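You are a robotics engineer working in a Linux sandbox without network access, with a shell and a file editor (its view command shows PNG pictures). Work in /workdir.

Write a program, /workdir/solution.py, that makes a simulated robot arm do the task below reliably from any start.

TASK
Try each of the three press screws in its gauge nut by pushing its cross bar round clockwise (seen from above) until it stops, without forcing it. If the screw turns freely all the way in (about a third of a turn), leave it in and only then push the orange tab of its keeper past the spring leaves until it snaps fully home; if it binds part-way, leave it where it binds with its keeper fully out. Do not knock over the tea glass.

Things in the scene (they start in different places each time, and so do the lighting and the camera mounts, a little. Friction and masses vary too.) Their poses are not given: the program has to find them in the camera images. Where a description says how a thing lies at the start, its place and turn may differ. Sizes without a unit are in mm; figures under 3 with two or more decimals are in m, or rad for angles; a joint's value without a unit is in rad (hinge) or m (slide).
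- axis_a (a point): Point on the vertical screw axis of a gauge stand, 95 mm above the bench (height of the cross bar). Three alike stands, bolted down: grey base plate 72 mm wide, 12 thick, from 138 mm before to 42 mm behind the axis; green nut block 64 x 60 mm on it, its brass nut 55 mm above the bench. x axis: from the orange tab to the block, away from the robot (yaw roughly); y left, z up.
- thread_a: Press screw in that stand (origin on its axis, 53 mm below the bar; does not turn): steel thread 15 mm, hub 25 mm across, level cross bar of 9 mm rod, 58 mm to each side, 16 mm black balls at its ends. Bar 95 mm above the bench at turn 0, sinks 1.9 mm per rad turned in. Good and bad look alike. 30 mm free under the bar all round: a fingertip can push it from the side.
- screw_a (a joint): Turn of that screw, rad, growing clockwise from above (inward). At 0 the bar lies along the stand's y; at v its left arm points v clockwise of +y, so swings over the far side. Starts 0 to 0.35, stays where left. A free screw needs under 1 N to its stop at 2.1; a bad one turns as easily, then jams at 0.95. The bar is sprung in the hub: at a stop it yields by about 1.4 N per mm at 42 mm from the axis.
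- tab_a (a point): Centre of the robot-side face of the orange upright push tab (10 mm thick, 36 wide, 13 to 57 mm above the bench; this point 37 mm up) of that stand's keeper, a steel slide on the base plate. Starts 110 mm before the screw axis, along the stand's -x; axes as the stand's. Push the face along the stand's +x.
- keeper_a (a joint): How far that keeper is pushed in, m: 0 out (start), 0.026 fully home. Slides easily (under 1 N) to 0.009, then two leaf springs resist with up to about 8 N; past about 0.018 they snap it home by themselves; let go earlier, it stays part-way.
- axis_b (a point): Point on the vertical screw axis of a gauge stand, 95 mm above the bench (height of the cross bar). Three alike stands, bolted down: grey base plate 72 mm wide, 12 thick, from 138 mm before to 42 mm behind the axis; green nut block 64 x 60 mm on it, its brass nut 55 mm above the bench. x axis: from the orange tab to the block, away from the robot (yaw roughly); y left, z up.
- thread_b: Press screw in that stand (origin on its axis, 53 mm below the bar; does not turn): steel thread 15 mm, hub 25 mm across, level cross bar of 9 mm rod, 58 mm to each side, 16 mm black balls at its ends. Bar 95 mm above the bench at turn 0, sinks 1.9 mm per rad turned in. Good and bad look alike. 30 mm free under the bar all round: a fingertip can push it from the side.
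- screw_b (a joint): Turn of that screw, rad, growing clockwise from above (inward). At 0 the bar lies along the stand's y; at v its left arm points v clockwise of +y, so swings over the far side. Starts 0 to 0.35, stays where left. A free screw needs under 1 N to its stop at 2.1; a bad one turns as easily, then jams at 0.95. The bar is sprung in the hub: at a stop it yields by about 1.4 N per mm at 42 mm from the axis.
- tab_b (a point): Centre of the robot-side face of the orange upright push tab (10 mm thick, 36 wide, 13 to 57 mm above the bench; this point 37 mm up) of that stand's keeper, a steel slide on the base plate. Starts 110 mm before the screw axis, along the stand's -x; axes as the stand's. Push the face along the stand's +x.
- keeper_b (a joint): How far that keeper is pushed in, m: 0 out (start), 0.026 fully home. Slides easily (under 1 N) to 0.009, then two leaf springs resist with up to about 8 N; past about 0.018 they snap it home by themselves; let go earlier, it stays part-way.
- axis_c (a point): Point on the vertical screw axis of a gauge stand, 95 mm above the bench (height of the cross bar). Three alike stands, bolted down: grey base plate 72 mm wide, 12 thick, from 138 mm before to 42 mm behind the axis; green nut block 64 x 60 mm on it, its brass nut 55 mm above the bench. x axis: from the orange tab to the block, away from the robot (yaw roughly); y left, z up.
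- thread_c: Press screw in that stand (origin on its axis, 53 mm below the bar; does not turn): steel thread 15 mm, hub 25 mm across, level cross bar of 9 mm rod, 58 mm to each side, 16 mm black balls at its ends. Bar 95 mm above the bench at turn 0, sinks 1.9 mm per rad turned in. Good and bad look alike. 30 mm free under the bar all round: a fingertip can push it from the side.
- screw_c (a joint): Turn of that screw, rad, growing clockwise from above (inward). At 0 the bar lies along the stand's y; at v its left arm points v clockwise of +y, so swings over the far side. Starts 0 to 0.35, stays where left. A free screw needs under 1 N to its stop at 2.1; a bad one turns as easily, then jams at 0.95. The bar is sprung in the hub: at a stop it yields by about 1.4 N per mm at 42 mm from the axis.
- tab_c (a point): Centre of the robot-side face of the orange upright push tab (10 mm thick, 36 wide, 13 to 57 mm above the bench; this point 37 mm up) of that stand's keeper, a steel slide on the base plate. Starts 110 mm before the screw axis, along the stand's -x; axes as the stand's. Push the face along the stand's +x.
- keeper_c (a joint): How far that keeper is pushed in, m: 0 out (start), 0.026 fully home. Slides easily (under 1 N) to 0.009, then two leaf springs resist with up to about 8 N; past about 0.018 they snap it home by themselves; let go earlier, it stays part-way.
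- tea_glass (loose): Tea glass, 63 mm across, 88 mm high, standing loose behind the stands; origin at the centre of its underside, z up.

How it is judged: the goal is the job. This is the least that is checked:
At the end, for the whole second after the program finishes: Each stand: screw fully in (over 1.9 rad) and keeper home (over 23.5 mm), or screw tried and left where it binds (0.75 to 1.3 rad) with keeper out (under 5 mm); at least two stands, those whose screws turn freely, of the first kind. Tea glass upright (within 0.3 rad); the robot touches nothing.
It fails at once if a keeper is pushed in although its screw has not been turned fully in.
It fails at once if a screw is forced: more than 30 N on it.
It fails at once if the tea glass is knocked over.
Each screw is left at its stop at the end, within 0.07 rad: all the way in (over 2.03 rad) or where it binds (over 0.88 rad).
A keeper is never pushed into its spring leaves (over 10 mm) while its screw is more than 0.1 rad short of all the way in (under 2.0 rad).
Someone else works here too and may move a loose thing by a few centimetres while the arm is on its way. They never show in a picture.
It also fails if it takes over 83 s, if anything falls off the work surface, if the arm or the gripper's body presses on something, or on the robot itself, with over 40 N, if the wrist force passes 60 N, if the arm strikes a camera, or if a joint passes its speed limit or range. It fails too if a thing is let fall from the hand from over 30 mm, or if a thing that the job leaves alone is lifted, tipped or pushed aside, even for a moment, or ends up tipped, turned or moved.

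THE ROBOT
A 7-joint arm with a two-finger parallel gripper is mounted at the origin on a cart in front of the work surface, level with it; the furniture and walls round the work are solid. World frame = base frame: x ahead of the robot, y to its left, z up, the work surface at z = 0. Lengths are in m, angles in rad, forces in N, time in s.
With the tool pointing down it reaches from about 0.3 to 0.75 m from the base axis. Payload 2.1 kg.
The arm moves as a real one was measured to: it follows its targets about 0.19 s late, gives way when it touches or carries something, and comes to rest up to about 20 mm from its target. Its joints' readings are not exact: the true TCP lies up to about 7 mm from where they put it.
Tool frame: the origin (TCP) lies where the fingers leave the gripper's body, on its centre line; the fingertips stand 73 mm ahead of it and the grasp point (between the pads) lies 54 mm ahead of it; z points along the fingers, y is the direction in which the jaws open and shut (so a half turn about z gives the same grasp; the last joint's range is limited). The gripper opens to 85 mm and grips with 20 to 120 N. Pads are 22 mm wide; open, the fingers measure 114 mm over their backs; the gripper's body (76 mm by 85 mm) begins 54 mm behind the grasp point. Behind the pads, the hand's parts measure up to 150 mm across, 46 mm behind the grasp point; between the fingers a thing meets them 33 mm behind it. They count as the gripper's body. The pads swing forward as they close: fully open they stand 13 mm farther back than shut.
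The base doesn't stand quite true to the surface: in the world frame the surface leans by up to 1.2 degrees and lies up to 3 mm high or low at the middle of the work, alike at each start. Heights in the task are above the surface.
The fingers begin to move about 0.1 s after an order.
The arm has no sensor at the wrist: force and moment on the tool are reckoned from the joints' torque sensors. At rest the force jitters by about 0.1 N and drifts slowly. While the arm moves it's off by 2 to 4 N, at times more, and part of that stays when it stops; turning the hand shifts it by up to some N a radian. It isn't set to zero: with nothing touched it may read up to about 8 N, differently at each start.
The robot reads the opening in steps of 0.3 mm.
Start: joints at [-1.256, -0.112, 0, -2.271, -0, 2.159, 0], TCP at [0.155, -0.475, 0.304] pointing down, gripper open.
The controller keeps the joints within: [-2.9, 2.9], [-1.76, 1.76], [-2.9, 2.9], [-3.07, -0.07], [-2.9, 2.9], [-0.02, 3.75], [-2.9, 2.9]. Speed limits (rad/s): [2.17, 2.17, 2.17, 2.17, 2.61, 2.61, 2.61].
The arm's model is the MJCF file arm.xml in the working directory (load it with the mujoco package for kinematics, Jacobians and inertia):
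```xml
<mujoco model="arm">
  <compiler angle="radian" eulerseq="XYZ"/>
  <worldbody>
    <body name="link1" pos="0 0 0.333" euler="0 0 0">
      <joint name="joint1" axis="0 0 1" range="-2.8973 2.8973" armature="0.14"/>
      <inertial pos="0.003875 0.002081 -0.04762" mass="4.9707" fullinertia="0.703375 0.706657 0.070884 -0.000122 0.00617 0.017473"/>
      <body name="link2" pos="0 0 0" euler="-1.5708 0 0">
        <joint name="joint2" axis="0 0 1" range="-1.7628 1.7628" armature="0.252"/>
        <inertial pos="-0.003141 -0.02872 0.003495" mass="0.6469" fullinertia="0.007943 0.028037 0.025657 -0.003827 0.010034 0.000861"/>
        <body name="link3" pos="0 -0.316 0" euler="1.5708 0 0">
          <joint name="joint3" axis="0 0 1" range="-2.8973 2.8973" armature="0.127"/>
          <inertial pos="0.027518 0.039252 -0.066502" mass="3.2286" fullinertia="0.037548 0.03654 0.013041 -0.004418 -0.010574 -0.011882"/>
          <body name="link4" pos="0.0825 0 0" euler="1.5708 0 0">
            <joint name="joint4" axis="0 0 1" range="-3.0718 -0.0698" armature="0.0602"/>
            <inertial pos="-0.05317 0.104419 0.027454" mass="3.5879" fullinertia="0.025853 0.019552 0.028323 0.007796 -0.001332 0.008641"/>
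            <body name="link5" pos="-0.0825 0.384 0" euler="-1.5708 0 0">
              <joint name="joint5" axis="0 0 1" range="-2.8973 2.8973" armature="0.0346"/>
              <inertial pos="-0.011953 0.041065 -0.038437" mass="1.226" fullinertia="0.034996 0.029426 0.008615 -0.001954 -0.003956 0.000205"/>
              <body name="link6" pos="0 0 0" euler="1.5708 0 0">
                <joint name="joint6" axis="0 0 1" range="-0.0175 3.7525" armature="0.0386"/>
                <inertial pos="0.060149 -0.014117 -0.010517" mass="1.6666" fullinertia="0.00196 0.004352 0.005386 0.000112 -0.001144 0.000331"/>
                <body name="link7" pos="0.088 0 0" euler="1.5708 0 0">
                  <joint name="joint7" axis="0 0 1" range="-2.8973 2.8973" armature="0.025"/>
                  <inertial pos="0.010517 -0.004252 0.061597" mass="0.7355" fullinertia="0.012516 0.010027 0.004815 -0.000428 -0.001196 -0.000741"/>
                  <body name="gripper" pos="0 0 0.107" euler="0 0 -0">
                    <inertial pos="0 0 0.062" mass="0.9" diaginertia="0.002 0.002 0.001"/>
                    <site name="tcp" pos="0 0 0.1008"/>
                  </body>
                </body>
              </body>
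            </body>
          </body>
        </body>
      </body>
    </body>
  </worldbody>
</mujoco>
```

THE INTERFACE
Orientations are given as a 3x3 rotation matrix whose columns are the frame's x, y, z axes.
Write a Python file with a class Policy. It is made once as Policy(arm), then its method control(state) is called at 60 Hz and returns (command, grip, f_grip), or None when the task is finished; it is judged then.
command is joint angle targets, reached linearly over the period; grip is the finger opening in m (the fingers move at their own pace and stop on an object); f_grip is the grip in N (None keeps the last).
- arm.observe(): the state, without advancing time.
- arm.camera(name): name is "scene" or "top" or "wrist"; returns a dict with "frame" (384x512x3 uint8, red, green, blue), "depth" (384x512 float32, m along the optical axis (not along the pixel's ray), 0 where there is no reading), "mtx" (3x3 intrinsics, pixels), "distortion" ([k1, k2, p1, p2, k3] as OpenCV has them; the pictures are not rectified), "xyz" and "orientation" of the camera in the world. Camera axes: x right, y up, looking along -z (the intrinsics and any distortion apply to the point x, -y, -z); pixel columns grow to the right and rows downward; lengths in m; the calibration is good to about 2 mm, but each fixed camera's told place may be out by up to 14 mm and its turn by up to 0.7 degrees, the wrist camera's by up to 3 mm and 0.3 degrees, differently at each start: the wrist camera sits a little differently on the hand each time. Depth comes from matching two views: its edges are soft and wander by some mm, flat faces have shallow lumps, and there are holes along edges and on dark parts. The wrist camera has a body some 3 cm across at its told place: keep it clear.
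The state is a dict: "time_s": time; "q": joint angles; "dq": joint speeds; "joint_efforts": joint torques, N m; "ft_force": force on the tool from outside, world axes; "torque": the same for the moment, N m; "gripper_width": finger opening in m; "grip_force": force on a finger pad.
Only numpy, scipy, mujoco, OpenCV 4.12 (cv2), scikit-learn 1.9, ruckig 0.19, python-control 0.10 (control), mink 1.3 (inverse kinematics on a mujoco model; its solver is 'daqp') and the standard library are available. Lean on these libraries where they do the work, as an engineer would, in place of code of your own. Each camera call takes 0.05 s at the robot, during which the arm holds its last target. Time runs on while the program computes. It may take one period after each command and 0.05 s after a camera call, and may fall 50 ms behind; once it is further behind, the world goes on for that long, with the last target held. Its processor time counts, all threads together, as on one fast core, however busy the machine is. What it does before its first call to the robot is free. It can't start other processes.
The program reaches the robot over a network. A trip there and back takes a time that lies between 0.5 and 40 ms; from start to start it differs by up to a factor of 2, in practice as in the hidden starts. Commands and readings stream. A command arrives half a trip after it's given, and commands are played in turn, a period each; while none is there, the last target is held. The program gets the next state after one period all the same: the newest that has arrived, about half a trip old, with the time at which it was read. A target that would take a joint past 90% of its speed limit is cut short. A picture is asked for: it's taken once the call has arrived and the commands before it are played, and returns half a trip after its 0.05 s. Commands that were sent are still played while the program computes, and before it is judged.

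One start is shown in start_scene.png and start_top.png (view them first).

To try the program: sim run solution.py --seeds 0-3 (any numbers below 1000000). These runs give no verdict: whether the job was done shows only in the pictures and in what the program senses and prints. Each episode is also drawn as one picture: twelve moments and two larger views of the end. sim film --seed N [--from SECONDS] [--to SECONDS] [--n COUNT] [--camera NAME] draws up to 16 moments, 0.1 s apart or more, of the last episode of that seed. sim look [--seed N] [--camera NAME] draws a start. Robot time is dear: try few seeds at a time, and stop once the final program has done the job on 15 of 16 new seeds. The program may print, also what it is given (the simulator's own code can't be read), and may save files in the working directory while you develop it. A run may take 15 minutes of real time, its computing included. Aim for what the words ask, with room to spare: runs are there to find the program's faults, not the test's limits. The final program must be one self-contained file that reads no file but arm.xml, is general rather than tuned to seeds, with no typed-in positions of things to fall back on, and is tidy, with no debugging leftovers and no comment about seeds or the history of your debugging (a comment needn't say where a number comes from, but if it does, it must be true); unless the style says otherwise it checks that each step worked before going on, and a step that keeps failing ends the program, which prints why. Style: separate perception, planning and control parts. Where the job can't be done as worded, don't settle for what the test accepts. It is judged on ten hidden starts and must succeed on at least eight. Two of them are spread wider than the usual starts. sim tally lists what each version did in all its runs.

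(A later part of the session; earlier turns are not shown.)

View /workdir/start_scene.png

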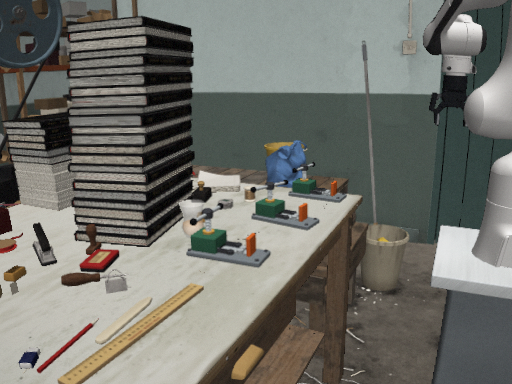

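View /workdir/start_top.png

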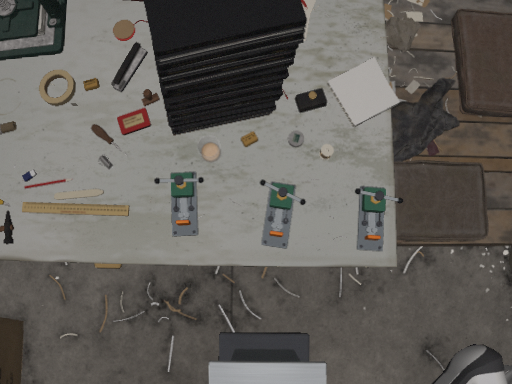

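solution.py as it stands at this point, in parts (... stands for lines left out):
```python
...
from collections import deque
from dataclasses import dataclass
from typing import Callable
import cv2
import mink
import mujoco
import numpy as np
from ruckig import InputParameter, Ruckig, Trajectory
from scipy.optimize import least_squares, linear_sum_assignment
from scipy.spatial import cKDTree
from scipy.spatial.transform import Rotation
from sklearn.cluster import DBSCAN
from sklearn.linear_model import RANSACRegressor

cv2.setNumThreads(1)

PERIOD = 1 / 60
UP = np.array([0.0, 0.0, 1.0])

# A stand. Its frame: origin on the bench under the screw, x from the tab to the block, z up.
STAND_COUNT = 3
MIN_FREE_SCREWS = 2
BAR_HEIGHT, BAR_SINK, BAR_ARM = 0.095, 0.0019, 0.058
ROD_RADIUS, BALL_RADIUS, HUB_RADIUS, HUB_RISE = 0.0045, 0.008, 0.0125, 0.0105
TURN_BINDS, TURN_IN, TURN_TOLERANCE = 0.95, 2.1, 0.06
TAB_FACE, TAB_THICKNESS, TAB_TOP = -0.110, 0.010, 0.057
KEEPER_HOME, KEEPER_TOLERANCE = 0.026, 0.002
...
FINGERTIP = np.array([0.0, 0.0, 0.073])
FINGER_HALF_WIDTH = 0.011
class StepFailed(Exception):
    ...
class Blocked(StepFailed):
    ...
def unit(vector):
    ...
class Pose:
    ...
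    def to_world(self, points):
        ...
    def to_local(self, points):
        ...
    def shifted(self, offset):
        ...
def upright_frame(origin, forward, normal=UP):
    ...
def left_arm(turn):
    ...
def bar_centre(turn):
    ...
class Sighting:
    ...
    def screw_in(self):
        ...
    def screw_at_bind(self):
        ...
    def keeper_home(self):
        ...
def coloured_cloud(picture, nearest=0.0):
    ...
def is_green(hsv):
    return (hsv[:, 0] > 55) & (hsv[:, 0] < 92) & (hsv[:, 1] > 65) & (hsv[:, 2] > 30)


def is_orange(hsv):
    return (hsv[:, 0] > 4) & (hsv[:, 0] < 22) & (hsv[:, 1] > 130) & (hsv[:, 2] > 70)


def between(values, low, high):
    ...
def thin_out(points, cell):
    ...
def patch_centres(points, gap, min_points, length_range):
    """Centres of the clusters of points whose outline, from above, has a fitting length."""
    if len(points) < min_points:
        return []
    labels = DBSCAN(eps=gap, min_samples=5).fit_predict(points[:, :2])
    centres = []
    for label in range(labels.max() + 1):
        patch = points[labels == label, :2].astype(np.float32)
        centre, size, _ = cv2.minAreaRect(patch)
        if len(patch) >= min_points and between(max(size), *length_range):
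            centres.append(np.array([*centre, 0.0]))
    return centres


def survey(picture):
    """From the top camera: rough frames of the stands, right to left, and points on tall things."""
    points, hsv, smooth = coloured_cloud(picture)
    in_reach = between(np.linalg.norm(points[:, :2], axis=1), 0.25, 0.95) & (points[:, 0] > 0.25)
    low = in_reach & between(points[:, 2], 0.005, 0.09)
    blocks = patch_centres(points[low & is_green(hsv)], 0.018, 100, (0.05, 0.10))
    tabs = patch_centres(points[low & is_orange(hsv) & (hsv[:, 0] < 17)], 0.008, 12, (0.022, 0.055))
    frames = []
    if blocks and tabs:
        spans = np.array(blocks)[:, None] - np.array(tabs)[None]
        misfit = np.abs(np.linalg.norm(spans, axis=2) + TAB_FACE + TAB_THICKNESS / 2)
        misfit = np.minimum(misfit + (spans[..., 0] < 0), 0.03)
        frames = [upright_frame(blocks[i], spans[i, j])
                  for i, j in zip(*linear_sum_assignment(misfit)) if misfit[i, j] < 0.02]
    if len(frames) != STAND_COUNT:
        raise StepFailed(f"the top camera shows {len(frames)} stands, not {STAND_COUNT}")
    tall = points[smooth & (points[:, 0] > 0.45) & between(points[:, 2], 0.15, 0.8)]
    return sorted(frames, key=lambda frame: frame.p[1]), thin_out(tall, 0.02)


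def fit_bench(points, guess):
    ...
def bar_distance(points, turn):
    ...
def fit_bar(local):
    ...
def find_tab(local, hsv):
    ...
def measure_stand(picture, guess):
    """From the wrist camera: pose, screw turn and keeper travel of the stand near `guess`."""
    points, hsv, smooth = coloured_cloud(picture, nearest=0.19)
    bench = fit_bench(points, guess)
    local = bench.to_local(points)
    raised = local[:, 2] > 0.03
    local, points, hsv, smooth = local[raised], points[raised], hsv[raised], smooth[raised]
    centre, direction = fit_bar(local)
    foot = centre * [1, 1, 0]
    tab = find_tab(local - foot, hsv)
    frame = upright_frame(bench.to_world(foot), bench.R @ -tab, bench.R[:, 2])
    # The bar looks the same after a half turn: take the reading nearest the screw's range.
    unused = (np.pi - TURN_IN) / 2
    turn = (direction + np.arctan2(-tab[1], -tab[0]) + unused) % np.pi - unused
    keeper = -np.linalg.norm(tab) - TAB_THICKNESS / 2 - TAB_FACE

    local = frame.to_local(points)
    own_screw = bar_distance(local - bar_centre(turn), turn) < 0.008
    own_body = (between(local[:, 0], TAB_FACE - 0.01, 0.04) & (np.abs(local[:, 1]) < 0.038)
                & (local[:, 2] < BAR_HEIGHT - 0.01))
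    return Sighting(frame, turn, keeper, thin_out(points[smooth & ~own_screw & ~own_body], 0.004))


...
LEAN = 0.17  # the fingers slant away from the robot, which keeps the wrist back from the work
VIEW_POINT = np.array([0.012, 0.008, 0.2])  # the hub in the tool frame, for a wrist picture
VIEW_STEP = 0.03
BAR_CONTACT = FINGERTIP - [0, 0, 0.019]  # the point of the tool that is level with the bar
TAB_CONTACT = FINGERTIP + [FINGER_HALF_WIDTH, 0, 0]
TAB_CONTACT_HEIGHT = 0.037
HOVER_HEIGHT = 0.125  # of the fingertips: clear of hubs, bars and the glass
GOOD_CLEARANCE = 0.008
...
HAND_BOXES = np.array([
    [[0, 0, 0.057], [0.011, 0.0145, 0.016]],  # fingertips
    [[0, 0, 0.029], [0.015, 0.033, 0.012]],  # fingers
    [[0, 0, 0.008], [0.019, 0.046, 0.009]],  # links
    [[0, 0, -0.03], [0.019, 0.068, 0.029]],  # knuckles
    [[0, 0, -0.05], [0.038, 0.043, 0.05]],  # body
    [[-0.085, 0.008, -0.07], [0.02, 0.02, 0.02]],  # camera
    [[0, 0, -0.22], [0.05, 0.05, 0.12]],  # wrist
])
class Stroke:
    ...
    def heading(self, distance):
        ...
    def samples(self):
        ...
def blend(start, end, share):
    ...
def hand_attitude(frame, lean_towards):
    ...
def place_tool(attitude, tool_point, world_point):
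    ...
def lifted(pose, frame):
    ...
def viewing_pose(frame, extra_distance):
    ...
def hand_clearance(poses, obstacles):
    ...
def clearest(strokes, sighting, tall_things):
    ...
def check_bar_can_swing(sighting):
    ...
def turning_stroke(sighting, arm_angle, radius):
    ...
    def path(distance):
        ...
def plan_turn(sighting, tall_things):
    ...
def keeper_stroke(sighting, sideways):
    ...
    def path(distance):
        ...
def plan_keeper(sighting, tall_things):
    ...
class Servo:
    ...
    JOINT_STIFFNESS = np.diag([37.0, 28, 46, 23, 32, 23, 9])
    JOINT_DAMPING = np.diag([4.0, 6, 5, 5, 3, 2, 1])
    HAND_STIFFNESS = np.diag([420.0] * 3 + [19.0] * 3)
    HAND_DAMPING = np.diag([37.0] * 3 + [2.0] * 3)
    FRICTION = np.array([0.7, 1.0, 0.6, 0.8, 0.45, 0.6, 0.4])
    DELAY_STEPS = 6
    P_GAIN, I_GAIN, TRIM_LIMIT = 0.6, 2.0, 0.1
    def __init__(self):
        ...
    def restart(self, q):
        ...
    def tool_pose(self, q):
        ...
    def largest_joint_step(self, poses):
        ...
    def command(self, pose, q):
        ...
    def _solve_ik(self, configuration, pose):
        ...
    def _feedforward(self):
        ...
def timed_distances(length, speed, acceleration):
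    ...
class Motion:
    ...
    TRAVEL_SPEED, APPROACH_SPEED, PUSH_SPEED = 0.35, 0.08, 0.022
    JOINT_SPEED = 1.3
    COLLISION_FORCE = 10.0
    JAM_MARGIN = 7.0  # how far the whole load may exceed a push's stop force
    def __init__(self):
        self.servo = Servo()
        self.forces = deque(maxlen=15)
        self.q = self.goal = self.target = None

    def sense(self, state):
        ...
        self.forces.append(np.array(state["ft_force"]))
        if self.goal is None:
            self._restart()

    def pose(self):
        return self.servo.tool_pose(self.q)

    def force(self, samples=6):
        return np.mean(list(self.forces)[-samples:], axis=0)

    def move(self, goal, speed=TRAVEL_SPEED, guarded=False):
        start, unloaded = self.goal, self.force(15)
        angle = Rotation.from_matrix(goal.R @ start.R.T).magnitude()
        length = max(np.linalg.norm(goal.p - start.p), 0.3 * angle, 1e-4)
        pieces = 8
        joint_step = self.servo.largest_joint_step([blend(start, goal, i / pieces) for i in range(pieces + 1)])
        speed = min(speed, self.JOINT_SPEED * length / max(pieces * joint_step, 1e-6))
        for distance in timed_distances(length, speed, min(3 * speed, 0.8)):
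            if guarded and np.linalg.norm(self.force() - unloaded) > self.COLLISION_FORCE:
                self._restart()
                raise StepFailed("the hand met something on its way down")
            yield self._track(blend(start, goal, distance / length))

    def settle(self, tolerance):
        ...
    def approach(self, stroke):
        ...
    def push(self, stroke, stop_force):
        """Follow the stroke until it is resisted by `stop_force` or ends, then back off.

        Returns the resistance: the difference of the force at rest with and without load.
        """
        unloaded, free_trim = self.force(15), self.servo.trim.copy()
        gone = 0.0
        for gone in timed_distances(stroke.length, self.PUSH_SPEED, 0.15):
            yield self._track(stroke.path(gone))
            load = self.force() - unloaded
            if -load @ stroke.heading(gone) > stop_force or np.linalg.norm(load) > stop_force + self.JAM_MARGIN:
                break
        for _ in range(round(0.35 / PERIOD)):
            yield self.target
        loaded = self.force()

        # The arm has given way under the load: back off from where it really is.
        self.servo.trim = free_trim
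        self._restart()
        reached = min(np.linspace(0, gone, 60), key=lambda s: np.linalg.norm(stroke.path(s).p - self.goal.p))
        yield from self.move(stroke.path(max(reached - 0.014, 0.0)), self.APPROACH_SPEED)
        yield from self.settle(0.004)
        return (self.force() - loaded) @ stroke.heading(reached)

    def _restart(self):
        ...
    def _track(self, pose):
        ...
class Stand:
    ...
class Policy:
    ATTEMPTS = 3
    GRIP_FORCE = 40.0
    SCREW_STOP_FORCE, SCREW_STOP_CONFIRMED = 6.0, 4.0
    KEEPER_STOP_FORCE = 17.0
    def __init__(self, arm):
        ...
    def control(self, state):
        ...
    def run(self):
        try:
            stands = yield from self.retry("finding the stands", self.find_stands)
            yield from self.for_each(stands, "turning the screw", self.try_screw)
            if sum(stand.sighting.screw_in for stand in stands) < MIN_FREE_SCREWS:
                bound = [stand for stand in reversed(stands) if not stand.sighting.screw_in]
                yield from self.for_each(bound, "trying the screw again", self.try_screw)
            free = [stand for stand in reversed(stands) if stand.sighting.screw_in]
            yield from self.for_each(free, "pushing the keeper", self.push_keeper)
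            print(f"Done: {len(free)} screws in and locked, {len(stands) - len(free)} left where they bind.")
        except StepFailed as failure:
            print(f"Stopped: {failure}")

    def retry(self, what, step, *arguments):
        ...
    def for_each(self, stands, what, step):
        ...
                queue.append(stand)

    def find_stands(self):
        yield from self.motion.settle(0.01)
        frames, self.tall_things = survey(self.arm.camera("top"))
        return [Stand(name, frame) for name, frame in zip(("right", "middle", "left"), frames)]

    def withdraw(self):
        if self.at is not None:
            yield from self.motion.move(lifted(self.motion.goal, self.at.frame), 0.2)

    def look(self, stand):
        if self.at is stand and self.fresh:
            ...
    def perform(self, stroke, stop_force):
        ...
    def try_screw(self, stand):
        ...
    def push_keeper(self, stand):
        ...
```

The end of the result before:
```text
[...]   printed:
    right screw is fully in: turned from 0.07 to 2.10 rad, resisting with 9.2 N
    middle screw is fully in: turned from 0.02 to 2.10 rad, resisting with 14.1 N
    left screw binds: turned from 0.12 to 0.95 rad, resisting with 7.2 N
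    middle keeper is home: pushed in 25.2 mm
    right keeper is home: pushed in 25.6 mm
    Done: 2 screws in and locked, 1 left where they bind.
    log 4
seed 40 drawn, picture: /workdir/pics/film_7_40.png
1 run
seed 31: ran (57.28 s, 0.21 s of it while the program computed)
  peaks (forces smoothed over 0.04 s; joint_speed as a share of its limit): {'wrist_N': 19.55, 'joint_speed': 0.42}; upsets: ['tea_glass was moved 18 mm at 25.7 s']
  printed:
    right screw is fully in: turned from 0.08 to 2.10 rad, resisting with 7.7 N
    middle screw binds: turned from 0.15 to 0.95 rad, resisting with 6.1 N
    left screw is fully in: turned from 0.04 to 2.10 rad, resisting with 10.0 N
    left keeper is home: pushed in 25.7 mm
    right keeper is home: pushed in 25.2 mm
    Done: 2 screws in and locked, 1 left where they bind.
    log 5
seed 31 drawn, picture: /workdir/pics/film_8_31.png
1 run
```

```bash
cd /workdir; sim tally; sim film --seed 16 --from 16.0 --to 17.0 --n 4 --camera top; cat > dev/pushes.py <<'E'
import pickle,numpy as np,sys
import matplotlib; matplotlib.use('Agg'); import matplotlib.pyplot as plt
ids=[int(a) for a in sys.argv[1:]]
fig,ax=plt.subplots(len(ids),5,figsize=(20,2.6*len(ids)),squeeze=False)
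for r,i in enumerate(ids):
    log,pics=pickle.load(open(f'data/r_{i:03d}.pkl','rb'))
    t=np.array([l[0]['time_s'] for l in log]);F=np.array([l[0]['ft_force'] for l in log]);X=np.array([l[3] for l in log]);ph=[l[4] for l in log]
    for T in (16.5,25.7): print(i,T,X[np.searchsorted(t,T)].round(3),end=' ')
    print()
    st=[k for k in range(1,len(log)) if ph[k]=='perform/push' and ph[k-1]!=ph[k]]
    for c,k in enumerate(st[:5]):
        e=next(j for j in range(k,len(log)) if ph[j].startswith('withdraw'))
        ax[r,c].plot(t[k-90:e+30],F[k-90:e+30]-F[k-15:k].mean(0),lw=.8);ax[r,c].grid();ax[r,c].axvline(t[k],c='k')
plt.tight_layout();plt.savefig('m.png',dpi=90)
E
python dev/pushes.py 1 2 3 4 5; ls -t pics | head -2
```

View /workdir/m.png

```text
version 1, dev/dump.py: 1 runs, on seeds 5; peak wrist force 0 N, highest fall 0 mm, largest shift of a thing to be left alone 0 mm
version 2, dev/exp1.py: 1 runs, on seeds 6; peak wrist force 2 N, highest fall 0 mm, largest shift of a thing to be left alone 0 mm
version 3, dev/logged.py: 1 runs, on seeds 6; peak wrist force 18 N, highest fall 0 mm, largest shift of a thing to be left alone 0 mm
version 4, dev/logged.py: 5 runs, on seeds 16,28,31,36,40; peak wrist force 22 N, highest fall 0 mm, largest shift of a thing to be left alone 0 mm
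The program as it stands hasn't run.
picture: /workdir/pics/part_0_16.png
1 16.5 [ 0.658 -0.123  0.103] 1 25.7 [0.611 0.061 0.228] 
2 16.5 [ 0.63  -0.028  0.095] 2 25.7 [0.717 0.093 0.133] 
3 16.5 [0.651 0.035 0.078] 3 25.7 [0.545 0.222 0.24 ] 
4 16.5 [ 0.618 -0.121  0.125] 4 25.7 [ 0.587 -0.064  0.191] 
5 16.5 [ 0.733 -0.154  0.101] 5 25.7 [0.615 0.267 0.148] 
part_0_16.png
film_8_31.png
```

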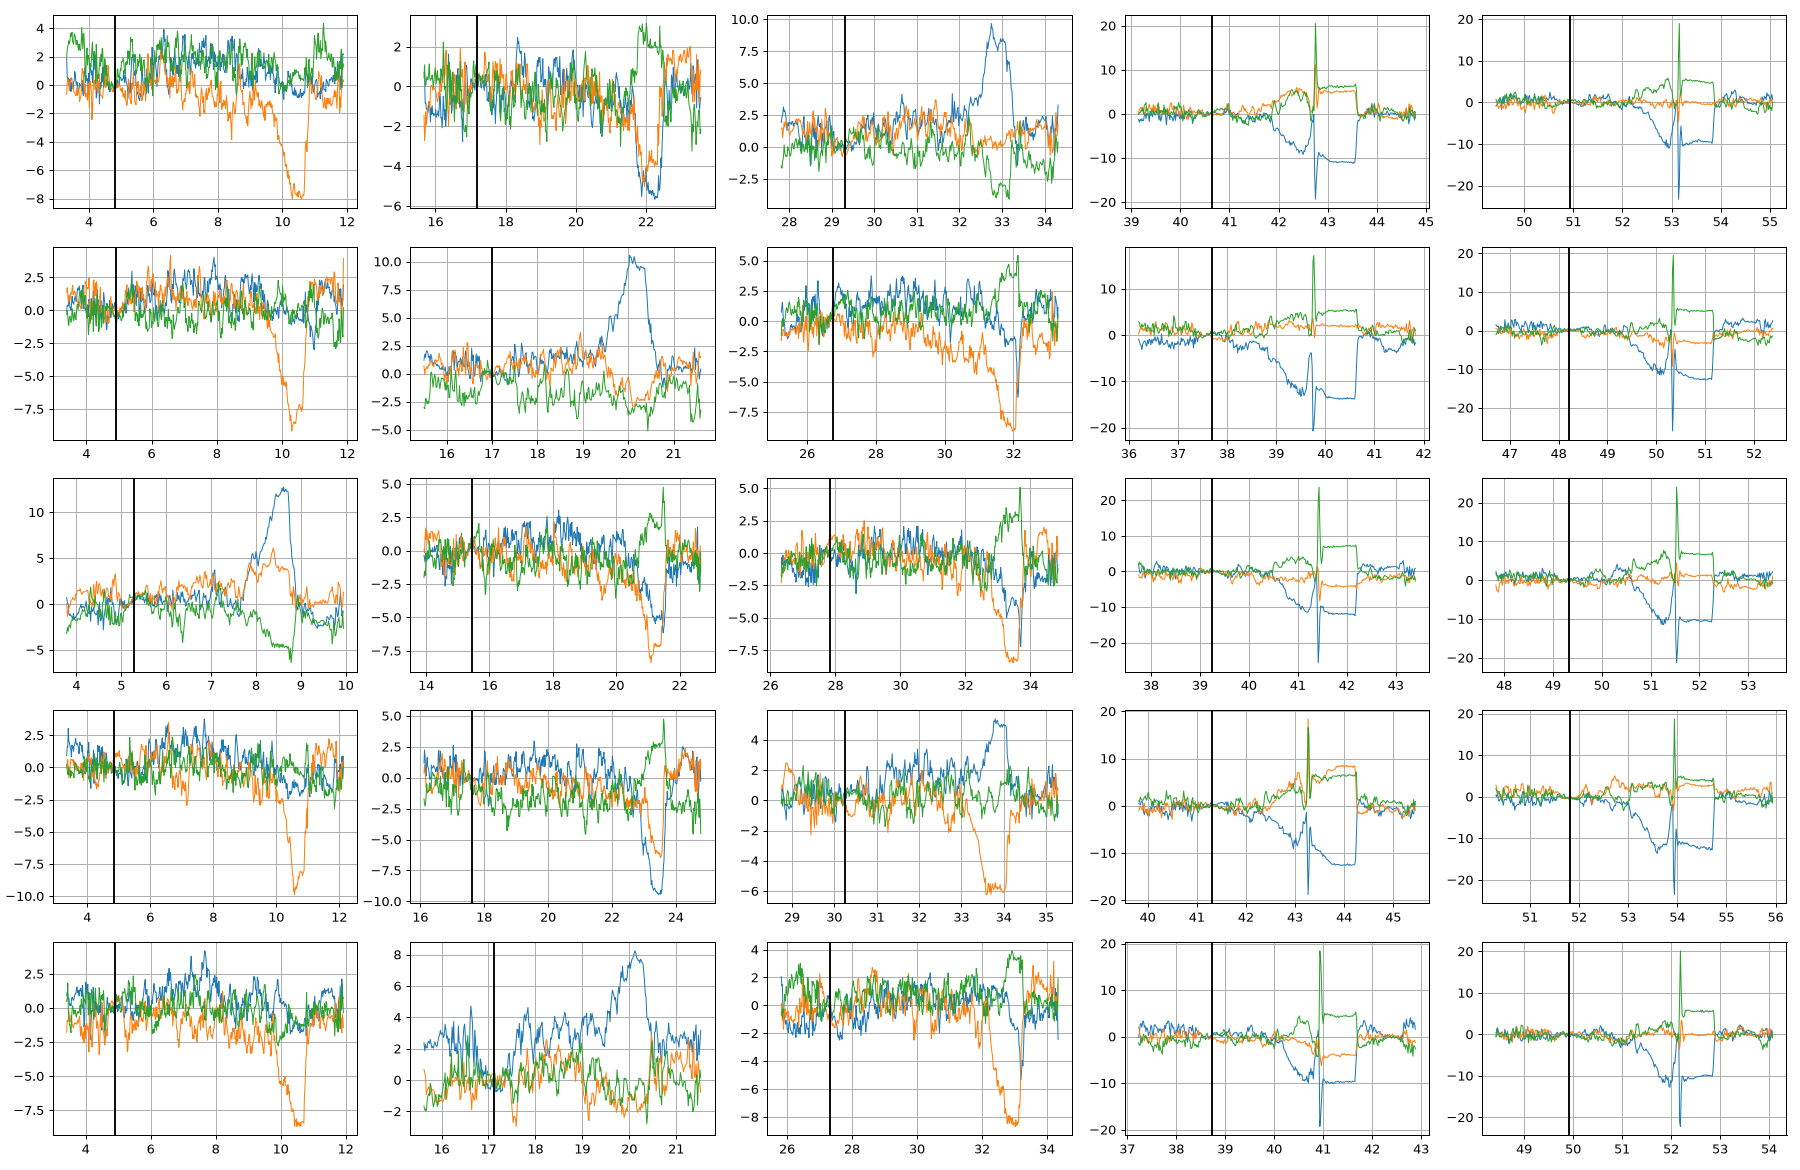

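```bash
cd /workdir; python - <<'E'
s=open('solution.py').read()
s=s.replace("self.forces = deque(maxlen=15)","self.forces = deque(maxlen=round(2.5 / PERIOD))")
s=s.replace('''    def force(self, samples=6):
        return np.mean(list(self.forces)[-samples:], axis=0)
''','''    def force(self):
        return np.mean(list(self.forces)[-6:], axis=0)

    def load(self):
        """The force less its drifting offset, which is taken from the older half of the readings."""
        return self.force() - np.mean(list(self.forces)[:len(self.forces) // 2], axis=0)
''')
s=s.replace("start, unloaded = self.goal, self.force(15)","start = self.goal")
s=s.replace("np.linalg.norm(self.force() - unloaded)","np.linalg.norm(self.load())")
s=s.replace("unloaded, free_trim = self.force(15), self.servo.trim.copy()","free_trim = self.servo.trim.copy()")
s=s.replace("load = self.force() - unloaded","load = self.load()")
open('solution.py','w').write(s)
E
cat > dev/replay.py <<'E'
import sys,pickle,glob;sys.path.insert(0,'.')
import solution as S
from solution import *
for i in map(int,sys.argv[1:]):
    log,pics=pickle.load(open(f'data/r_{i:03d}.pkl','rb'))
    fr,tall=survey(pics[0][1]);sv=Servo();seen=set();print('run',i,'q4max',round(max(l[0]['q'][3] for l in log),2))
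    for n,c,st in pics[1:]:
        p=sv.tool_pose(st['q']).to_world(VIEW_POINT);k=int(np.argmin([np.linalg.norm((f.p-p)[:2]) for f in fr]))
        s=measure_stand(c,fr[k]);ob=np.vstack([s.surroundings,tall]);o=f'  {k} {s.frame.p.round(3)} off {1e3*np.linalg.norm((s.frame.p-fr[k].p)[:2]):.0f} turn {s.turn:.3f} keep {s.keeper*1e3:.1f}';fr[k]=s.frame
        if s.turn<.5:
            balls=[bar_centre(t)+side*BAR_ARM*left_arm(t) for t in np.linspace(s.turn,TURN_IN,40) for side in (1,-1)]
            d=np.sort(cKDTree(s.frame.to_world(balls)).query(s.surroundings)[0])[:3]*1e3
            o+=f' swing {d.round(0)} hand R {1e3*hand_clearance(turning_stroke(s,np.pi,.04).samples(),ob):.0f} L {1e3*hand_clearance(turning_stroke(s,0,.04).samples(),ob):.0f}'
        elif s.screw_in and not s.keeper_home: o+=f' keeper clr {1e3*hand_clearance(keeper_stroke(s,0).samples(),ob):.0f}'
        print(o)
    F=np.array([l[0]['ft_force'] for l in log]);L=np.array([np.linalg.norm(F[k-5:k+1].mean(0)-F[max(k-149,0):k-74].mean(0)) if k>80 else 0 for k in range(len(F))])
    ph=np.array([l[4] for l in log]);free=[k for k in range(len(F)-90) if all(ph[k:k+90]=='perform/push') and k<2100]
    print('  max load in approach',L[ph=='approach/move'].max().round(1),'free push',L[free].max().round(1))
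E
python dev/replay.py 0 1 2 3 4 5
```

```text
run 0 q4max -1.64
  0 [ 0.629 -0.309  0.   ] off 4 turn 0.290 keep -0.7 swing [147. 148. 148.] hand R 178 L 140
  0 [ 0.629 -0.309 -0.   ] off 1 turn 2.096 keep -0.2 keeper clr 237
  1 [0.677 0.025 0.006] off 9 turn 0.018 keep -0.7 swing [61. 62. 62.] hand R 37 L 35
  1 [0.677 0.025 0.006] off 0 turn 2.097 keep -0.7 keeper clr 19
  2 [0.58  0.114 0.006] off 10 turn 0.272 keep -0.6 swing [43. 44. 44.] hand R 19 L 19
  2 [0.58  0.115 0.005] off 1 turn 0.948 keep -0.7
  1 [0.677 0.025 0.006] off 0 turn 2.098 keep -0.6 keeper clr 52
  1 [0.677 0.025 0.006] off 0 turn 2.099 keep 25.5
  0 [ 0.629 -0.309 -0.   ] off 0 turn 2.097 keep -0.3 keeper clr 236
  0 [ 0.629 -0.309  0.   ] off 1 turn 2.088 keep 25.6
  max load in approach 4.1 free push 3.2
run 1 q4max -1.58
  0 [ 0.611 -0.281 -0.003] off 4 turn 0.088 keep -0.4 swing [87. 88. 89.] hand R 76 L 56
  0 [ 0.611 -0.28  -0.003] off 1 turn 2.096 keep -0.4 keeper clr 125
  1 [ 0.653 -0.083  0.   ] off 7 turn 0.317 keep -0.5 swing [78. 79. 79.] hand R 83 L 71
  1 [ 0.652 -0.083  0.   ] off 1 turn 2.100 keep -0.4 keeper clr 139
  2 [0.636 0.331 0.007] off 9 turn 0.071 keep -0.7 swing [22. 23. 23.] hand R 20 L 53
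  2 [0.636 0.332 0.007] off 1 turn 0.952 keep -0.5
  1 [ 0.652 -0.083  0.   ] off 0 turn 2.100 keep -0.4 keeper clr 139
  1 [ 0.652 -0.083  0.   ] off 0 turn 2.095 keep 25.8
  0 [ 0.612 -0.28  -0.003] off 0 turn 2.094 keep -0.3 keeper clr 167
  0 [ 0.611 -0.28  -0.003] off 0 turn 2.094 keep 25.8
  max load in approach 4.0 free push 3.4
run 2 q4max -1.68
  0 [ 0.575 -0.157  0.001] off 16 turn 0.245 keep -0.3 swing [36. 36. 36.] hand R 62 L 20
  0 [ 0.575 -0.156  0.001] off 1 turn 2.099 keep -0.6 keeper clr 94
  1 [0.602 0.001 0.004] off 18 turn 0.335 keep -0.3 swing [44. 45. 46.] hand R 60 L 38
  1 [0.601 0.002 0.004] off 1 turn 0.952 keep -0.5
  2 [0.703 0.127 0.008] off 21 turn 0.342 keep -0.7 swing [39. 39. 39.] hand R 21 L 17
  2 [0.702 0.128 0.008] off 1 turn 2.092 keep -0.2 keeper clr 23
  2 [0.702 0.128 0.008] off 0 turn 2.098 keep 25.7
  0 [ 0.575 -0.156  0.001] off 0 turn 2.096 keep -0.6 keeper clr 94
  0 [ 0.575 -0.156  0.001] off 0 turn 2.095 keep 25.8
  max load in approach 5.1 free push 3.3
run 3 q4max -1.64
  0 [ 0.689 -0.108  0.   ] off 29 turn 0.325 keep -0.1 swing [69. 69. 70.] hand R 66 L 42
  0 [ 0.689 -0.107 -0.   ] off 1 turn 0.948 keep -0.7
  1 [0.633 0.072 0.002] off 25 turn 0.027 keep -0.4 swing [38. 39. 39.] hand R 16 L 17
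  1 [0.633 0.072 0.001] off 1 turn 2.096 keep -0.2 keeper clr 18
  2 [0.585 0.206 0.003] off 23 turn 0.114 keep -0.2 swing [35. 35. 36.] hand R 23 L 36
  2 [0.584 0.206 0.003] off 1 turn 2.096 keep -0.6 keeper clr 73
  2 [0.584 0.206 0.003] off 0 turn 2.094 keep 25.7
  1 [0.633 0.072 0.001] off 0 turn 2.097 keep -0.5 keeper clr 54
  1 [0.633 0.072 0.002] off 0 turn 2.093 keep 25.5
  max load in approach 3.1 free push 3.0
run 4 q4max -1.79
  0 [ 0.621 -0.248 -0.002] off 20 turn 0.073 keep -0.2 swing [71. 71. 71.] hand R 46 L 39
  0 [ 0.621 -0.247 -0.002] off 1 turn 2.100 keep -0.4 keeper clr 72
  1 [ 0.619 -0.083 -0.   ] off 18 turn 0.017 keep 0.2 swing [86. 87. 87.] hand R 60 L 57
  1 [ 0.619 -0.082 -0.001] off 1 turn 2.098 keep -0.3 keeper clr 102
  2 [0.597 0.215 0.004] off 25 turn 0.123 keep 0.3 swing [111. 111. 111.] hand R 111 L 99
  2 [0.597 0.215 0.004] off 1 turn 0.949 keep -0.3
  1 [ 0.619 -0.082 -0.   ] off 0 turn 2.101 keep -0.4 keeper clr 102
  1 [ 0.619 -0.082 -0.   ] off 0 turn 2.093 keep 25.2
  0 [ 0.621 -0.247 -0.002] off 0 turn 2.096 keep -0.3 keeper clr 102
  0 [ 0.621 -0.247 -0.002] off 0 turn 2.098 keep 25.6
  max load in approach 3.3 free push 3.8
run 5 q4max -1.57
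  0 [ 0.64  -0.283 -0.001] off 16 turn 0.079 keep -0.1 swing [49. 49. 50.] hand R 66 L 33
  0 [ 0.64  -0.283 -0.001] off 0 turn 2.101 keep -0.4 keeper clr 101
  1 [ 0.706 -0.127  0.002] off 11 turn 0.150 keep -0.4 swing [61. 61. 61.] hand R 39 L 43
  1 [ 0.705 -0.126  0.002] off 1 turn 0.949 keep -0.5
  2 [0.592 0.282 0.007] off 7 turn 0.037 keep -0.5 swing [136. 137. 138.] hand R 105 L 109
  2 [0.592 0.282 0.007] off 0 turn 2.098 keep -0.4 keeper clr 171
  2 [0.592 0.282 0.007] off 0 turn 2.097 keep 25.7
  0 [ 0.64  -0.282 -0.001] off 0 turn 2.094 keep -0.6 keeper clr 101
  0 [ 0.64  -0.282 -0.001] off 0 turn 2.092 keep 25.2
  max load in approach 3.1 free push 3.2
```

```bash
cd /workdir; python - <<'E'
s=open('solution.py').read()
s=s.replace("""            stands = yield from self.retry("finding the stands", self.find_stands)
""","""            stands = yield from self.retry("finding the stands", self.find_stands)
            yield from self.retry("correcting the top camera's map", self.correct_map, stands)
""")
s=s.replace("""    def withdraw(self):""","""    def correct_map(self, stands):
        \"\"\"Shift all that the top camera saw by its error at the first stand.\"\"\"
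        rough = stands[0].frame
        sighting = yield from self.look(stands[0])
        error = sighting.frame.p - rough.p
        self.tall_things = self.tall_things + error
        for stand in stands[1:]:
            stand.frame = stand.frame.shifted(error)

    def withdraw(self):""")
open('solution.py','w').write(s)
E
cat > dev/light.py <<'E'
import sys,pickle;sys.path.insert(0,'.')
from solution import *
for g in ([.5]*3,[.65,.6,.5],[1.5]*3,[1.8,1.7,1.5],[1.15,1,.8],[.85,1,1.2]):
    bad=[]
    for i in range(6):
        log,pics=pickle.load(open(f'data/r_{i:03d}.pkl','rb'));fr,_=survey(pics[0][1]);sv=Servo()
        for j,(n,c,st) in enumerate(pics[:1]+pics[1::2]):
            c=dict(c,frame=np.clip(c['frame']*np.array(g),0,255).astype(np.uint8))
            try:
                if n=='top':
                    f2,_=survey(c);assert all(np.linalg.norm(a.p-b.p)<.01 and a.R[:,0]@b.R[:,0]>.99 for a,b in zip(fr,f2))
                else:
                    p=sv.tool_pose(st['q']).to_world(VIEW_POINT);s=measure_stand(c,min(fr,key=lambda f:np.linalg.norm(f.p-p)));assert min(abs(s.keeper),abs(s.keeper-.026))<.0015
            except (StepFailed,AssertionError) as e: bad.append((i,n,str(e)))
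    print(g,len(bad),bad[:4])
E
python dev/light.py
cat > dev/fault.py <<'E'


_n = {'turn': 0, 'keep': 0}
_pt, _pk = plan_turn, plan_keeper
def plan_turn(s, tall):
    _n['turn'] += 1
    st = turning_stroke(s, 0.0, 0.04) if _n['turn'] == 3 else _pt(s, tall)
    if _n['turn'] == 1: st.length = 0.03
    return st
def plan_keeper(s, tall):
    _n['keep'] += 1
    st = _pk(s, tall)
    if _n['keep'] == 1: st.length = 0.028
    return st
E
cat solution.py dev/fault.py dev/tail.py > dev/logged.py; sim run dev/logged.py --seeds 17
```

```text
[0.5, 0.5, 0.5] 0 []
[0.65, 0.6, 0.5] 3 [(0, 'top', 'the top camera shows 0 stands, not 3'), (1, 'top', 'the top camera shows 2 stands, not 3'), (4, 'top', 'the top camera shows 0 stands, not 3')]
[1.5, 1.5, 1.5] 2 [(0, 'wrist', 'the tab is not fully in view'), (1, 'wrist', 'the tab is not fully in view')]
[1.8, 1.7, 1.5] 10 [(0, 'wrist', 'the tab is not fully in view'), (0, 'wrist', 'the tab is not fully in view'), (0, 'wrist', 'the tab is not fully in view'), (1, 'top', 'the top camera shows 2 stands, not 3')]
[1.15, 1, 0.8] 6 [(0, 'top', 'the top camera shows 0 stands, not 3'), (1, 'top', 'the top camera shows 0 stands, not 3'), (2, 'top', 'the top camera shows 0 stands, not 3'), (3, 'top', 'the top camera shows 1 stands, not 3')]
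[0.85, 1, 1.2] 1 [(1, 'top', 'the top camera shows 0 stands, not 3')]
seed 17: ran (71.71 s, 0.23 s of it while the program computed)
  peaks (forces smoothed over 0.04 s; joint_speed as a share of its limit): {'wrist_N': 18.78, 'joint_speed': 0.49}
  printed:
    right stand, turning the screw: not at a stop: turned from 0.30 to 0.50 rad, resisting with 1.4 N
    right screw binds: turned from 0.50 to 0.95 rad, resisting with 10.9 N
    middle screw is fully in: turned from 0.00 to 2.09 rad, resisting with 8.7 N
    left screw is fully in: turned from 0.35 to 2.09 rad, resisting with 9.6 N
    left stand, pushing the keeper: keeper at 8.5 mm, screw at 2.10 rad
    left keeper is home: pushed in 25.2 mm
    middle keeper is home: pushed in 25.4 mm
    Done: 2 screws in and locked, 1 left where they bind.
    log 6
seed 17 drawn, picture: /workdir/pics/film_9_17.png
1 run
```

```bash
cd /workdir; python - <<'E'
s=open('solution.py').read()
s=s.replace("return (hsv[:, 0] > 55) & (hsv[:, 0] < 92) & (hsv[:, 1] > 65) & (hsv[:, 2] > 30)","return between(hsv[:, 0], 45, 98) & (hsv[:, 1] > 65) & (hsv[:, 2] > 25)")
s=s.replace("return (hsv[:, 0] > 4) & (hsv[:, 0] < 22) & (hsv[:, 1] > 130) & (hsv[:, 2] > 70)","return between(hsv[:, 0], 3, 33) & (hsv[:, 1] > 120) & (hsv[:, 2] > 50)")
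s=s.replace('''"""Centres of the clusters of points whose outline, from above, has a fitting length."""''','''"""Top centres of the clusters of points whose outline, from above, has a fitting length."""''')
s=s.replace("""        patch = points[labels == label, :2].astype(np.float32)
        centre, size, _ = cv2.minAreaRect(patch)""","""        patch = points[labels == label]
        centre, size, _ = cv2.minAreaRect(patch[:, :2].astype(np.float32))""")
s=s.replace("np.array([*centre, 0.0])","np.array([*centre, np.percentile(patch[:, 2], 80)])")
a=s.index("    tabs = patch_centres(points[low");b=s.index("    if len(frames) != STAND")
s=s[:a]+'''    tabs = patch_centres(points[low & is_orange(hsv)], 0.008, 12, (0.022, 0.055))
    frames = []
    if blocks and tabs:
        # A block's own tab stands at a known distance on the robot's side of it, about as high.
        spans = np.array(blocks)[:, None] - np.array(tabs)[None]
        misfit = np.abs(np.linalg.norm(spans[..., :2], axis=2) + TAB_FACE + TAB_THICKNESS / 2)
        misfit += 0.5 * np.abs(spans[..., 2])
        brass_nuts = np.linalg.norm(spans, axis=2).min(axis=0) < 0.04
        misfit = np.minimum(misfit + (spans[..., 0] < 0) + brass_nuts, 0.03)
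        frames = [upright_frame(blocks[i] * FLAT, spans[i, j])
                  for i, j in zip(*linear_sum_assignment(misfit)) if misfit[i, j] < 0.025]
'''+s[b:]
s=s.replace("UP = np.array([0.0, 0.0, 1.0])\n","UP = np.array([0.0, 0.0, 1.0])\nFLAT = np.array([1.0, 1.0, 0.0])\n")
s=s.replace("foot = centre * [1, 1, 0]","foot = centre * FLAT").replace("tab = find_tab(local - foot, hsv)","tab = find_tab(local - foot, hsv) * FLAT")
open('solution.py','w').write(s)
E
python dev/light.py
cat > dev/mis.py <<'E'
import sys,pickle,glob;sys.path.insert(0,'.')
import solution as S,numpy as np
o=S.linear_sum_assignment
def f(m):
    r=o(m);print(m.shape,(m[r]*1e3).round(1),'next',(np.sort(m,1)[:,1]*1e3).round(1));return r
S.linear_sum_assignment=f
for p in sorted(glob.glob('data/r_*')): S.survey(pickle.load(open(p,'rb'))[1][0][1])
E
python dev/mis.py
```

```text
[0.5, 0.5, 0.5] 0 []
[0.65, 0.6, 0.5] 0 []
[1.5, 1.5, 1.5] 0 []
[1.8, 1.7, 1.5] 0 []
[1.15, 1, 0.8] 0 []
[0.85, 1, 1.2] 0 []
(3, 5) [0.8 2.  3. ] next [30. 30. 30.]
(3, 7) [2.  0.3 1.5] next [30. 30. 30.]
(3, 8) [1.6 1.2 2.6] next [30.  22.6 30. ]
(3, 7) [4.1 2.6 6. ] next [30. 30. 30.]
(3, 5) [0.1 3.4 2.1] next [30. 30. 30.]
(3, 7) [5.1 2.4 4.1] next [30. 30. 30.]
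(3, 5) [3.2 1.3 1.5] next [30. 30. 30.]
```

```bash
cd /workdir; sed -n '/^class Motion/,$p' solution.py; awk 'length>115' solution.py; sim run solution.py --seeds 1000-1007
```

```text
class Motion:
    """Moves of the hand. Each is a generator that yields one joint target per period."""
    TRAVEL_SPEED, APPROACH_SPEED, PUSH_SPEED = 0.35, 0.08, 0.022
    JOINT_SPEED = 1.3
    COLLISION_FORCE = 10.0
    JAM_MARGIN = 7.0  # how far the whole load may exceed a push's stop force

    def __init__(self):
        self.servo = Servo()
        self.forces = deque(maxlen=round(2.5 / PERIOD))
        self.q = self.goal = self.target = None

    def sense(self, state):
        self.q = np.array(state["q"])
        self.forces.append(np.array(state["ft_force"]))
        if self.goal is None:
            self._restart()

    def pose(self):
        return self.servo.tool_pose(self.q)

    def force(self):
        return np.mean(list(self.forces)[-6:], axis=0)

    def load(self):
        """The force less its drifting offset, which is taken from the older half of the readings."""
        return self.force() - np.mean(list(self.forces)[:len(self.forces) // 2], axis=0)

    def move(self, goal, speed=TRAVEL_SPEED, guarded=False):
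        start = self.goal
        angle = Rotation.from_matrix(goal.R @ start.R.T).magnitude()
        length = max(np.linalg.norm(goal.p - start.p), 0.3 * angle, 1e-4)
        pieces = 8
        joint_step = self.servo.largest_joint_step([blend(start, goal, i / pieces) for i in range(pieces + 1)])
        speed = min(speed, self.JOINT_SPEED * length / max(pieces * joint_step, 1e-6))
        for distance in timed_distances(length, speed, min(3 * speed, 0.8)):
            if guarded and np.linalg.norm(self.load()) > self.COLLISION_FORCE:
                self._restart()
                raise StepFailed("the hand met something on its way down")
            yield self._track(blend(start, goal, distance / length))

    def settle(self, tolerance):
        """Wait until the fingertips have stayed at their goal for a moment."""
        good = 0
        for _ in range(round(2.0 / PERIOD)):
            yield self._track(self.goal)
            error = np.linalg.norm(self.pose().to_world(FINGERTIP) - self.goal.to_world(FINGERTIP))
            good = good + 1 if error < tolerance else 0
            if good > Servo.DELAY_STEPS + 2:
                return
        raise StepFailed(f"the hand stays {1000 * error:.0f} mm from its goal")

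    def approach(self, stroke):
        yield from self.move(stroke.hover)
        yield from self.settle(0.003)
        yield from self.move(stroke.path(0), self.APPROACH_SPEED, guarded=True)
        yield from self.settle(0.004)

    def push(self, stroke, stop_force):
        """Follow the stroke until it is resisted by `stop_force` or ends, then back off.

        Returns the resistance: the difference of the force at rest with and without load.
        """
        free_trim = self.servo.trim.copy()
        gone = 0.0
        for gone in timed_distances(stroke.length, self.PUSH_SPEED, 0.15):
            yield self._track(stroke.path(gone))
            load = self.load()
            if -load @ stroke.heading(gone) > stop_force or np.linalg.norm(load) > stop_force + self.JAM_MARGIN:
                break
        for _ in range(round(0.35 / PERIOD)):
            yield self.target
        loaded = self.force()

        # The arm has given way under the load: back off from where it really is.
        self.servo.trim = free_trim
        self._restart()
        reached = min(np.linspace(0, gone, 60), key=lambda s: np.linalg.norm(stroke.path(s).p - self.goal.p))
        yield from self.move(stroke.path(max(reached - 0.014, 0.0)), self.APPROACH_SPEED)
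        yield from self.settle(0.004)
        return (self.force() - loaded) @ stroke.heading(reached)

    def _restart(self):
        self.servo.restart(self.q)
        self.goal = self.pose()

    def _track(self, pose):
        self.goal, self.target = pose, self.servo.command(pose, self.q)
        return self.target


# ------------------------------------------------------------------------------------ task

@dataclass(eq=False)
class Stand:
    name: str
    frame: Pose
    sighting: Sighting | None = None
    view_back: float = VIEW_STEP  # a stand not yet well seen is viewed from farther off
    postponed: bool = False


class Policy:
    ATTEMPTS = 3
    GRIP_FORCE = 40.0
    SCREW_STOP_FORCE, SCREW_STOP_CONFIRMED = 6.0, 4.0
    KEEPER_STOP_FORCE = 17.0

    def __init__(self, arm):
        self.arm = arm
        self.motion = Motion()
        self.tall_things = None
        self.at = None  # the stand that the hand is over
        self.fresh = False  # whether nothing has been done since that stand was measured
        self.steps = self.run()

    def control(self, state):
        self.motion.sense(state)
        target = next(self.steps, None)
        return None if target is None else (target, 0.0, self.GRIP_FORCE)

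    def run(self):
        try:
            stands = yield from self.retry("finding the stands", self.find_stands)
            yield from self.retry("correcting the top camera's map", self.correct_map, stands)
            yield from self.for_each(stands, "turning the screw", self.try_screw)
            if sum(stand.sighting.screw_in for stand in stands) < MIN_FREE_SCREWS:
                bound = [stand for stand in reversed(stands) if not stand.sighting.screw_in]
                yield from self.for_each(bound, "trying the screw again", self.try_screw)
            free = [stand for stand in reversed(stands) if stand.sighting.screw_in]
            yield from self.for_each(free, "pushing the keeper", self.push_keeper)
            print(f"Done: {len(free)} screws in and locked, {len(stands) - len(free)} left where they bind.")
        except StepFailed as failure:
            print(f"Stopped: {failure}")

    def retry(self, what, step, *arguments):
        for _ in range(self.ATTEMPTS):
            try:
                return (yield from step(*arguments))
            except StepFailed as failure:
                print(f"{what}: {failure}")
                reason, self.fresh = failure, False
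                yield from self.withdraw()
        raise type(reason)(f"{what} failed {self.ATTEMPTS} times: {reason}")

    def for_each(self, stands, what, step):
        """Do a step at each stand; one that is blocked gets a second chance after the others."""
        queue = deque(stands)
        while queue:
            stand = queue.popleft()
            try:
                yield from self.retry(f"{stand.name} stand, {what}", step, stand)
            except Blocked:
                if stand.postponed or not queue:
                    raise
                stand.postponed = True
                queue.append(stand)

    def find_stands(self):
        yield from self.motion.settle(0.01)
        frames, self.tall_things = survey(self.arm.camera("top"))
        return [Stand(name, frame) for name, frame in zip(("right", "middle", "left"), frames)]

    def correct_map(self, stands):
        """Shift all that the top camera saw by its error at the first stand."""
        rough = stands[0].frame
        sighting = yield from self.look(stands[0])
        error = sighting.frame.p - rough.p
        self.tall_things = self.tall_things + error
        for stand in stands[1:]:
            stand.frame = stand.frame.shifted(error)

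    def withdraw(self):
        if self.at is not None:
            yield from self.motion.move(lifted(self.motion.goal, self.at.frame), 0.2)

    def look(self, stand):
        if self.at is stand and self.fresh:
            return stand.sighting
        self.at = stand
        yield from self.motion.move(viewing_pose(stand.frame, stand.view_back))
        yield from self.motion.settle(0.005)
        try:
            stand.sighting = measure_stand(self.arm.camera("wrist"), stand.frame)
        except StepFailed:
            stand.view_back += VIEW_STEP
            raise
        stand.frame, stand.view_back, self.fresh = stand.sighting.frame, 0.0, True
        return stand.sighting

    def perform(self, stroke, stop_force):
        self.fresh = False
        yield from self.motion.approach(stroke)
        resistance = yield from self.motion.push(stroke, stop_force)
        yield from self.withdraw()
        return resistance

    def try_screw(self, stand):
        before = yield from self.look(stand)
        resistance = yield from self.perform(plan_turn(before, self.tall_things), self.SCREW_STOP_FORCE)
        after = yield from self.look(stand)
        outcome = f"turned from {before.turn:.2f} to {after.turn:.2f} rad, resisting with {resistance:.1f} N"
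        if resistance < self.SCREW_STOP_CONFIRMED or not (after.screw_in or after.screw_at_bind):
            raise StepFailed(f"not at a stop: {outcome}")
        print(f"{stand.name} screw {'is fully in' if after.screw_in else 'binds'}: {outcome}")

    def push_keeper(self, stand):
        before = yield from self.look(stand)
        if not before.screw_in:
            yield from self.try_screw(stand)
            before = stand.sighting
            if not before.screw_in:
                raise StepFailed("the screw is no longer fully in")
        yield from self.perform(plan_keeper(before, self.tall_things), self.KEEPER_STOP_FORCE)
        after = yield from self.look(stand)
        if not (after.keeper_home and after.screw_in):
            raise StepFailed(f"keeper at {1000 * after.keeper:.1f} mm, screw at {after.turn:.2f} rad")
        print(f"{stand.name} keeper is home: pushed in {1000 * after.keeper:.1f} mm")
seed 1000: ran (56.53 s)
  peaks (forces smoothed over 0.04 s; joint_speed as a share of its limit): {'wrist_N': 20.6, 'joint_speed': 0.41}; upsets: ['tea_glass was moved 30 mm at 9.2 s']
  printed:
    right screw is fully in: turned from 0.34 to 2.10 rad, resisting with 9.0 N
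    middle screw binds: turned from 0.23 to 0.95 rad, resisting with 10.8 N
    left screw is fully in: turned from 0.10 to 2.10 rad, resisting with 9.4 N
    left keeper is home: pushed in 25.2 mm
    right keeper is home: pushed in 25.3 mm
    Done: 2 screws in and locked, 1 left where they bind.
seed 1001: ran (57.94 s)
  peaks (forces smoothed over 0.04 s; joint_speed as a share of its limit): {'wrist_N': 18.44, 'joint_speed': 0.35}; upsets: ['tea_glass was moved 31 mm at 15.4 s']
  printed:
    right screw is fully in: turned from 0.07 to 2.10 rad, resisting with 7.8 N
    middle screw is fully in: turned from 0.09 to 2.09 rad, resisting with 7.3 N
    left screw binds: turned from 0.16 to 0.95 rad, resisting with 10.9 N
    middle keeper is home: pushed in 25.8 mm
    right keeper is home: pushed in 25.6 mm
    Done: 2 screws in and locked, 1 left where they bind.
seed 1002: ran (58.38 s)
  peaks (forces smoothed over 0.04 s; joint_speed as a share of its limit): {'wrist_N': 17.09, 'joint_speed': 0.39}
  printed:
    right screw is fully in: turned from 0.35 to 2.10 rad, resisting with 8.1 N
    middle screw is fully in: turned from 0.01 to 2.09 rad, resisting with 10.8 N
    left screw binds: turned from 0.09 to 0.95 rad, resisting with 9.1 N
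    middle keeper is home: pushed in 25.2 mm
    right keeper is home: pushed in 25.8 mm
    Done: 2 screws in and locked, 1 left where they bind.
seed 1003: ran (56.64 s)
  peaks (forces smoothed over 0.04 s; joint_speed as a share of its limit): {'wrist_N': 18.69, 'joint_speed': 0.37}; upsets: ['tea_glass was moved 34 mm at 15.8 s']
  printed:
    right screw is fully in: turned from 0.03 to 2.09 rad, resisting with 7.7 N
    middle screw binds: turned from 0.13 to 0.95 rad, resisting with 6.9 N
    left screw is fully in: turned from 0.30 to 2.10 rad, resisting with 7.6 N
    left keeper is home: pushed in 25.1 mm
    right keeper is home: pushed in 25.2 mm
    Done: 2 screws in and locked, 1 left where they bind.
seed 1004: ran (56.9 s)
  peaks (forces smoothed over 0.04 s; joint_speed as a share of its limit): {'wrist_N': 20.86, 'joint_speed': 0.48}; upsets: ['tea_glass was moved 32 mm at 16.3 s']
  printed:
    right screw is fully in: turned from 0.11 to 2.09 rad, resisting with 7.2 N
    middle screw is fully in: turned from 0.27 to 2.09 rad, resisting with 9.3 N
    left screw binds: turned from 0.34 to 0.95 rad, resisting with 5.7 N
    middle keeper is home: pushed in 25.6 mm
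    right keeper is home: pushed in 25.0 mm
    Done: 2 screws in and locked, 1 left where they bind.
seed 1005: ran (58.12 s)
  peaks (forces smoothed over 0.04 s; joint_speed as a share of its limit): {'wrist_N': 18.11, 'joint_speed': 0.5}
  printed:
    right screw is fully in: turned from 0.17 to 2.09 rad, resisting with 11.1 N
    middle screw is fully in: turned from 0.33 to 2.10 rad, resisting with 8.8 N
    left screw binds: turned from 0.15 to 0.95 rad, resisting with 9.8 N
    middle keeper is home: pushed in 25.6 mm
    right keeper is home: pushed in 25.6 mm
    Done: 2 screws in and locked, 1 left where they bind.
seed 1006: ran (56.73 s)
  peaks (forces smoothed over 0.04 s; joint_speed as a share of its limit): {'wrist_N': 16.05, 'joint_speed': 0.5}; upsets: ['tea_glass was moved 27 mm at 16.0 s']
  printed:
    right screw is fully in: turned from 0.00 to 2.09 rad, resisting with 7.1 N
    middle screw binds: turned from 0.28 to 0.95 rad, resisting with 7.2 N
    left screw is fully in: turned from 0.17 to 2.10 rad, resisting with 11.5 N
    left keeper is home: pushed in 25.9 mm
    right keeper is home: pushed in 25.6 mm
    Done: 2 screws in and locked, 1 left where they bind.
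seed 1007: ran (1.94 s)
  peaks (forces smoothed over 0.04 s; joint_speed as a share of its limit): {'wrist_N': 0.2, 'joint_speed': 0.01}
  printed:
    finding the stands: the top camera shows 2 stands, not 3
    finding the stands: the top camera shows 2 stands, not 3
    finding the stands: the top camera shows 2 stands, not 3
    Stopped: finding the stands failed 3 times: the top camera shows 2 stands, not 3
seed 1000 drawn, picture: /workdir/pics/film_17_1000.png
seed 1001 drawn, picture: /workdir/pics/film_17_1001.png
seed 1002 drawn, picture: /workdir/pics/film_17_1002.png
seed 1003 drawn, picture: /workdir/pics/film_17_1003.png
seed 1004 drawn, picture: /workdir/pics/film_17_1004.png
seed 1005 drawn, picture: /workdir/pics/film_17_1005.png
seed 1006 drawn, picture: /workdir/pics/film_17_1006.png
seed 1007 drawn, picture: /workdir/pics/film_17_1007.png
8 run
```

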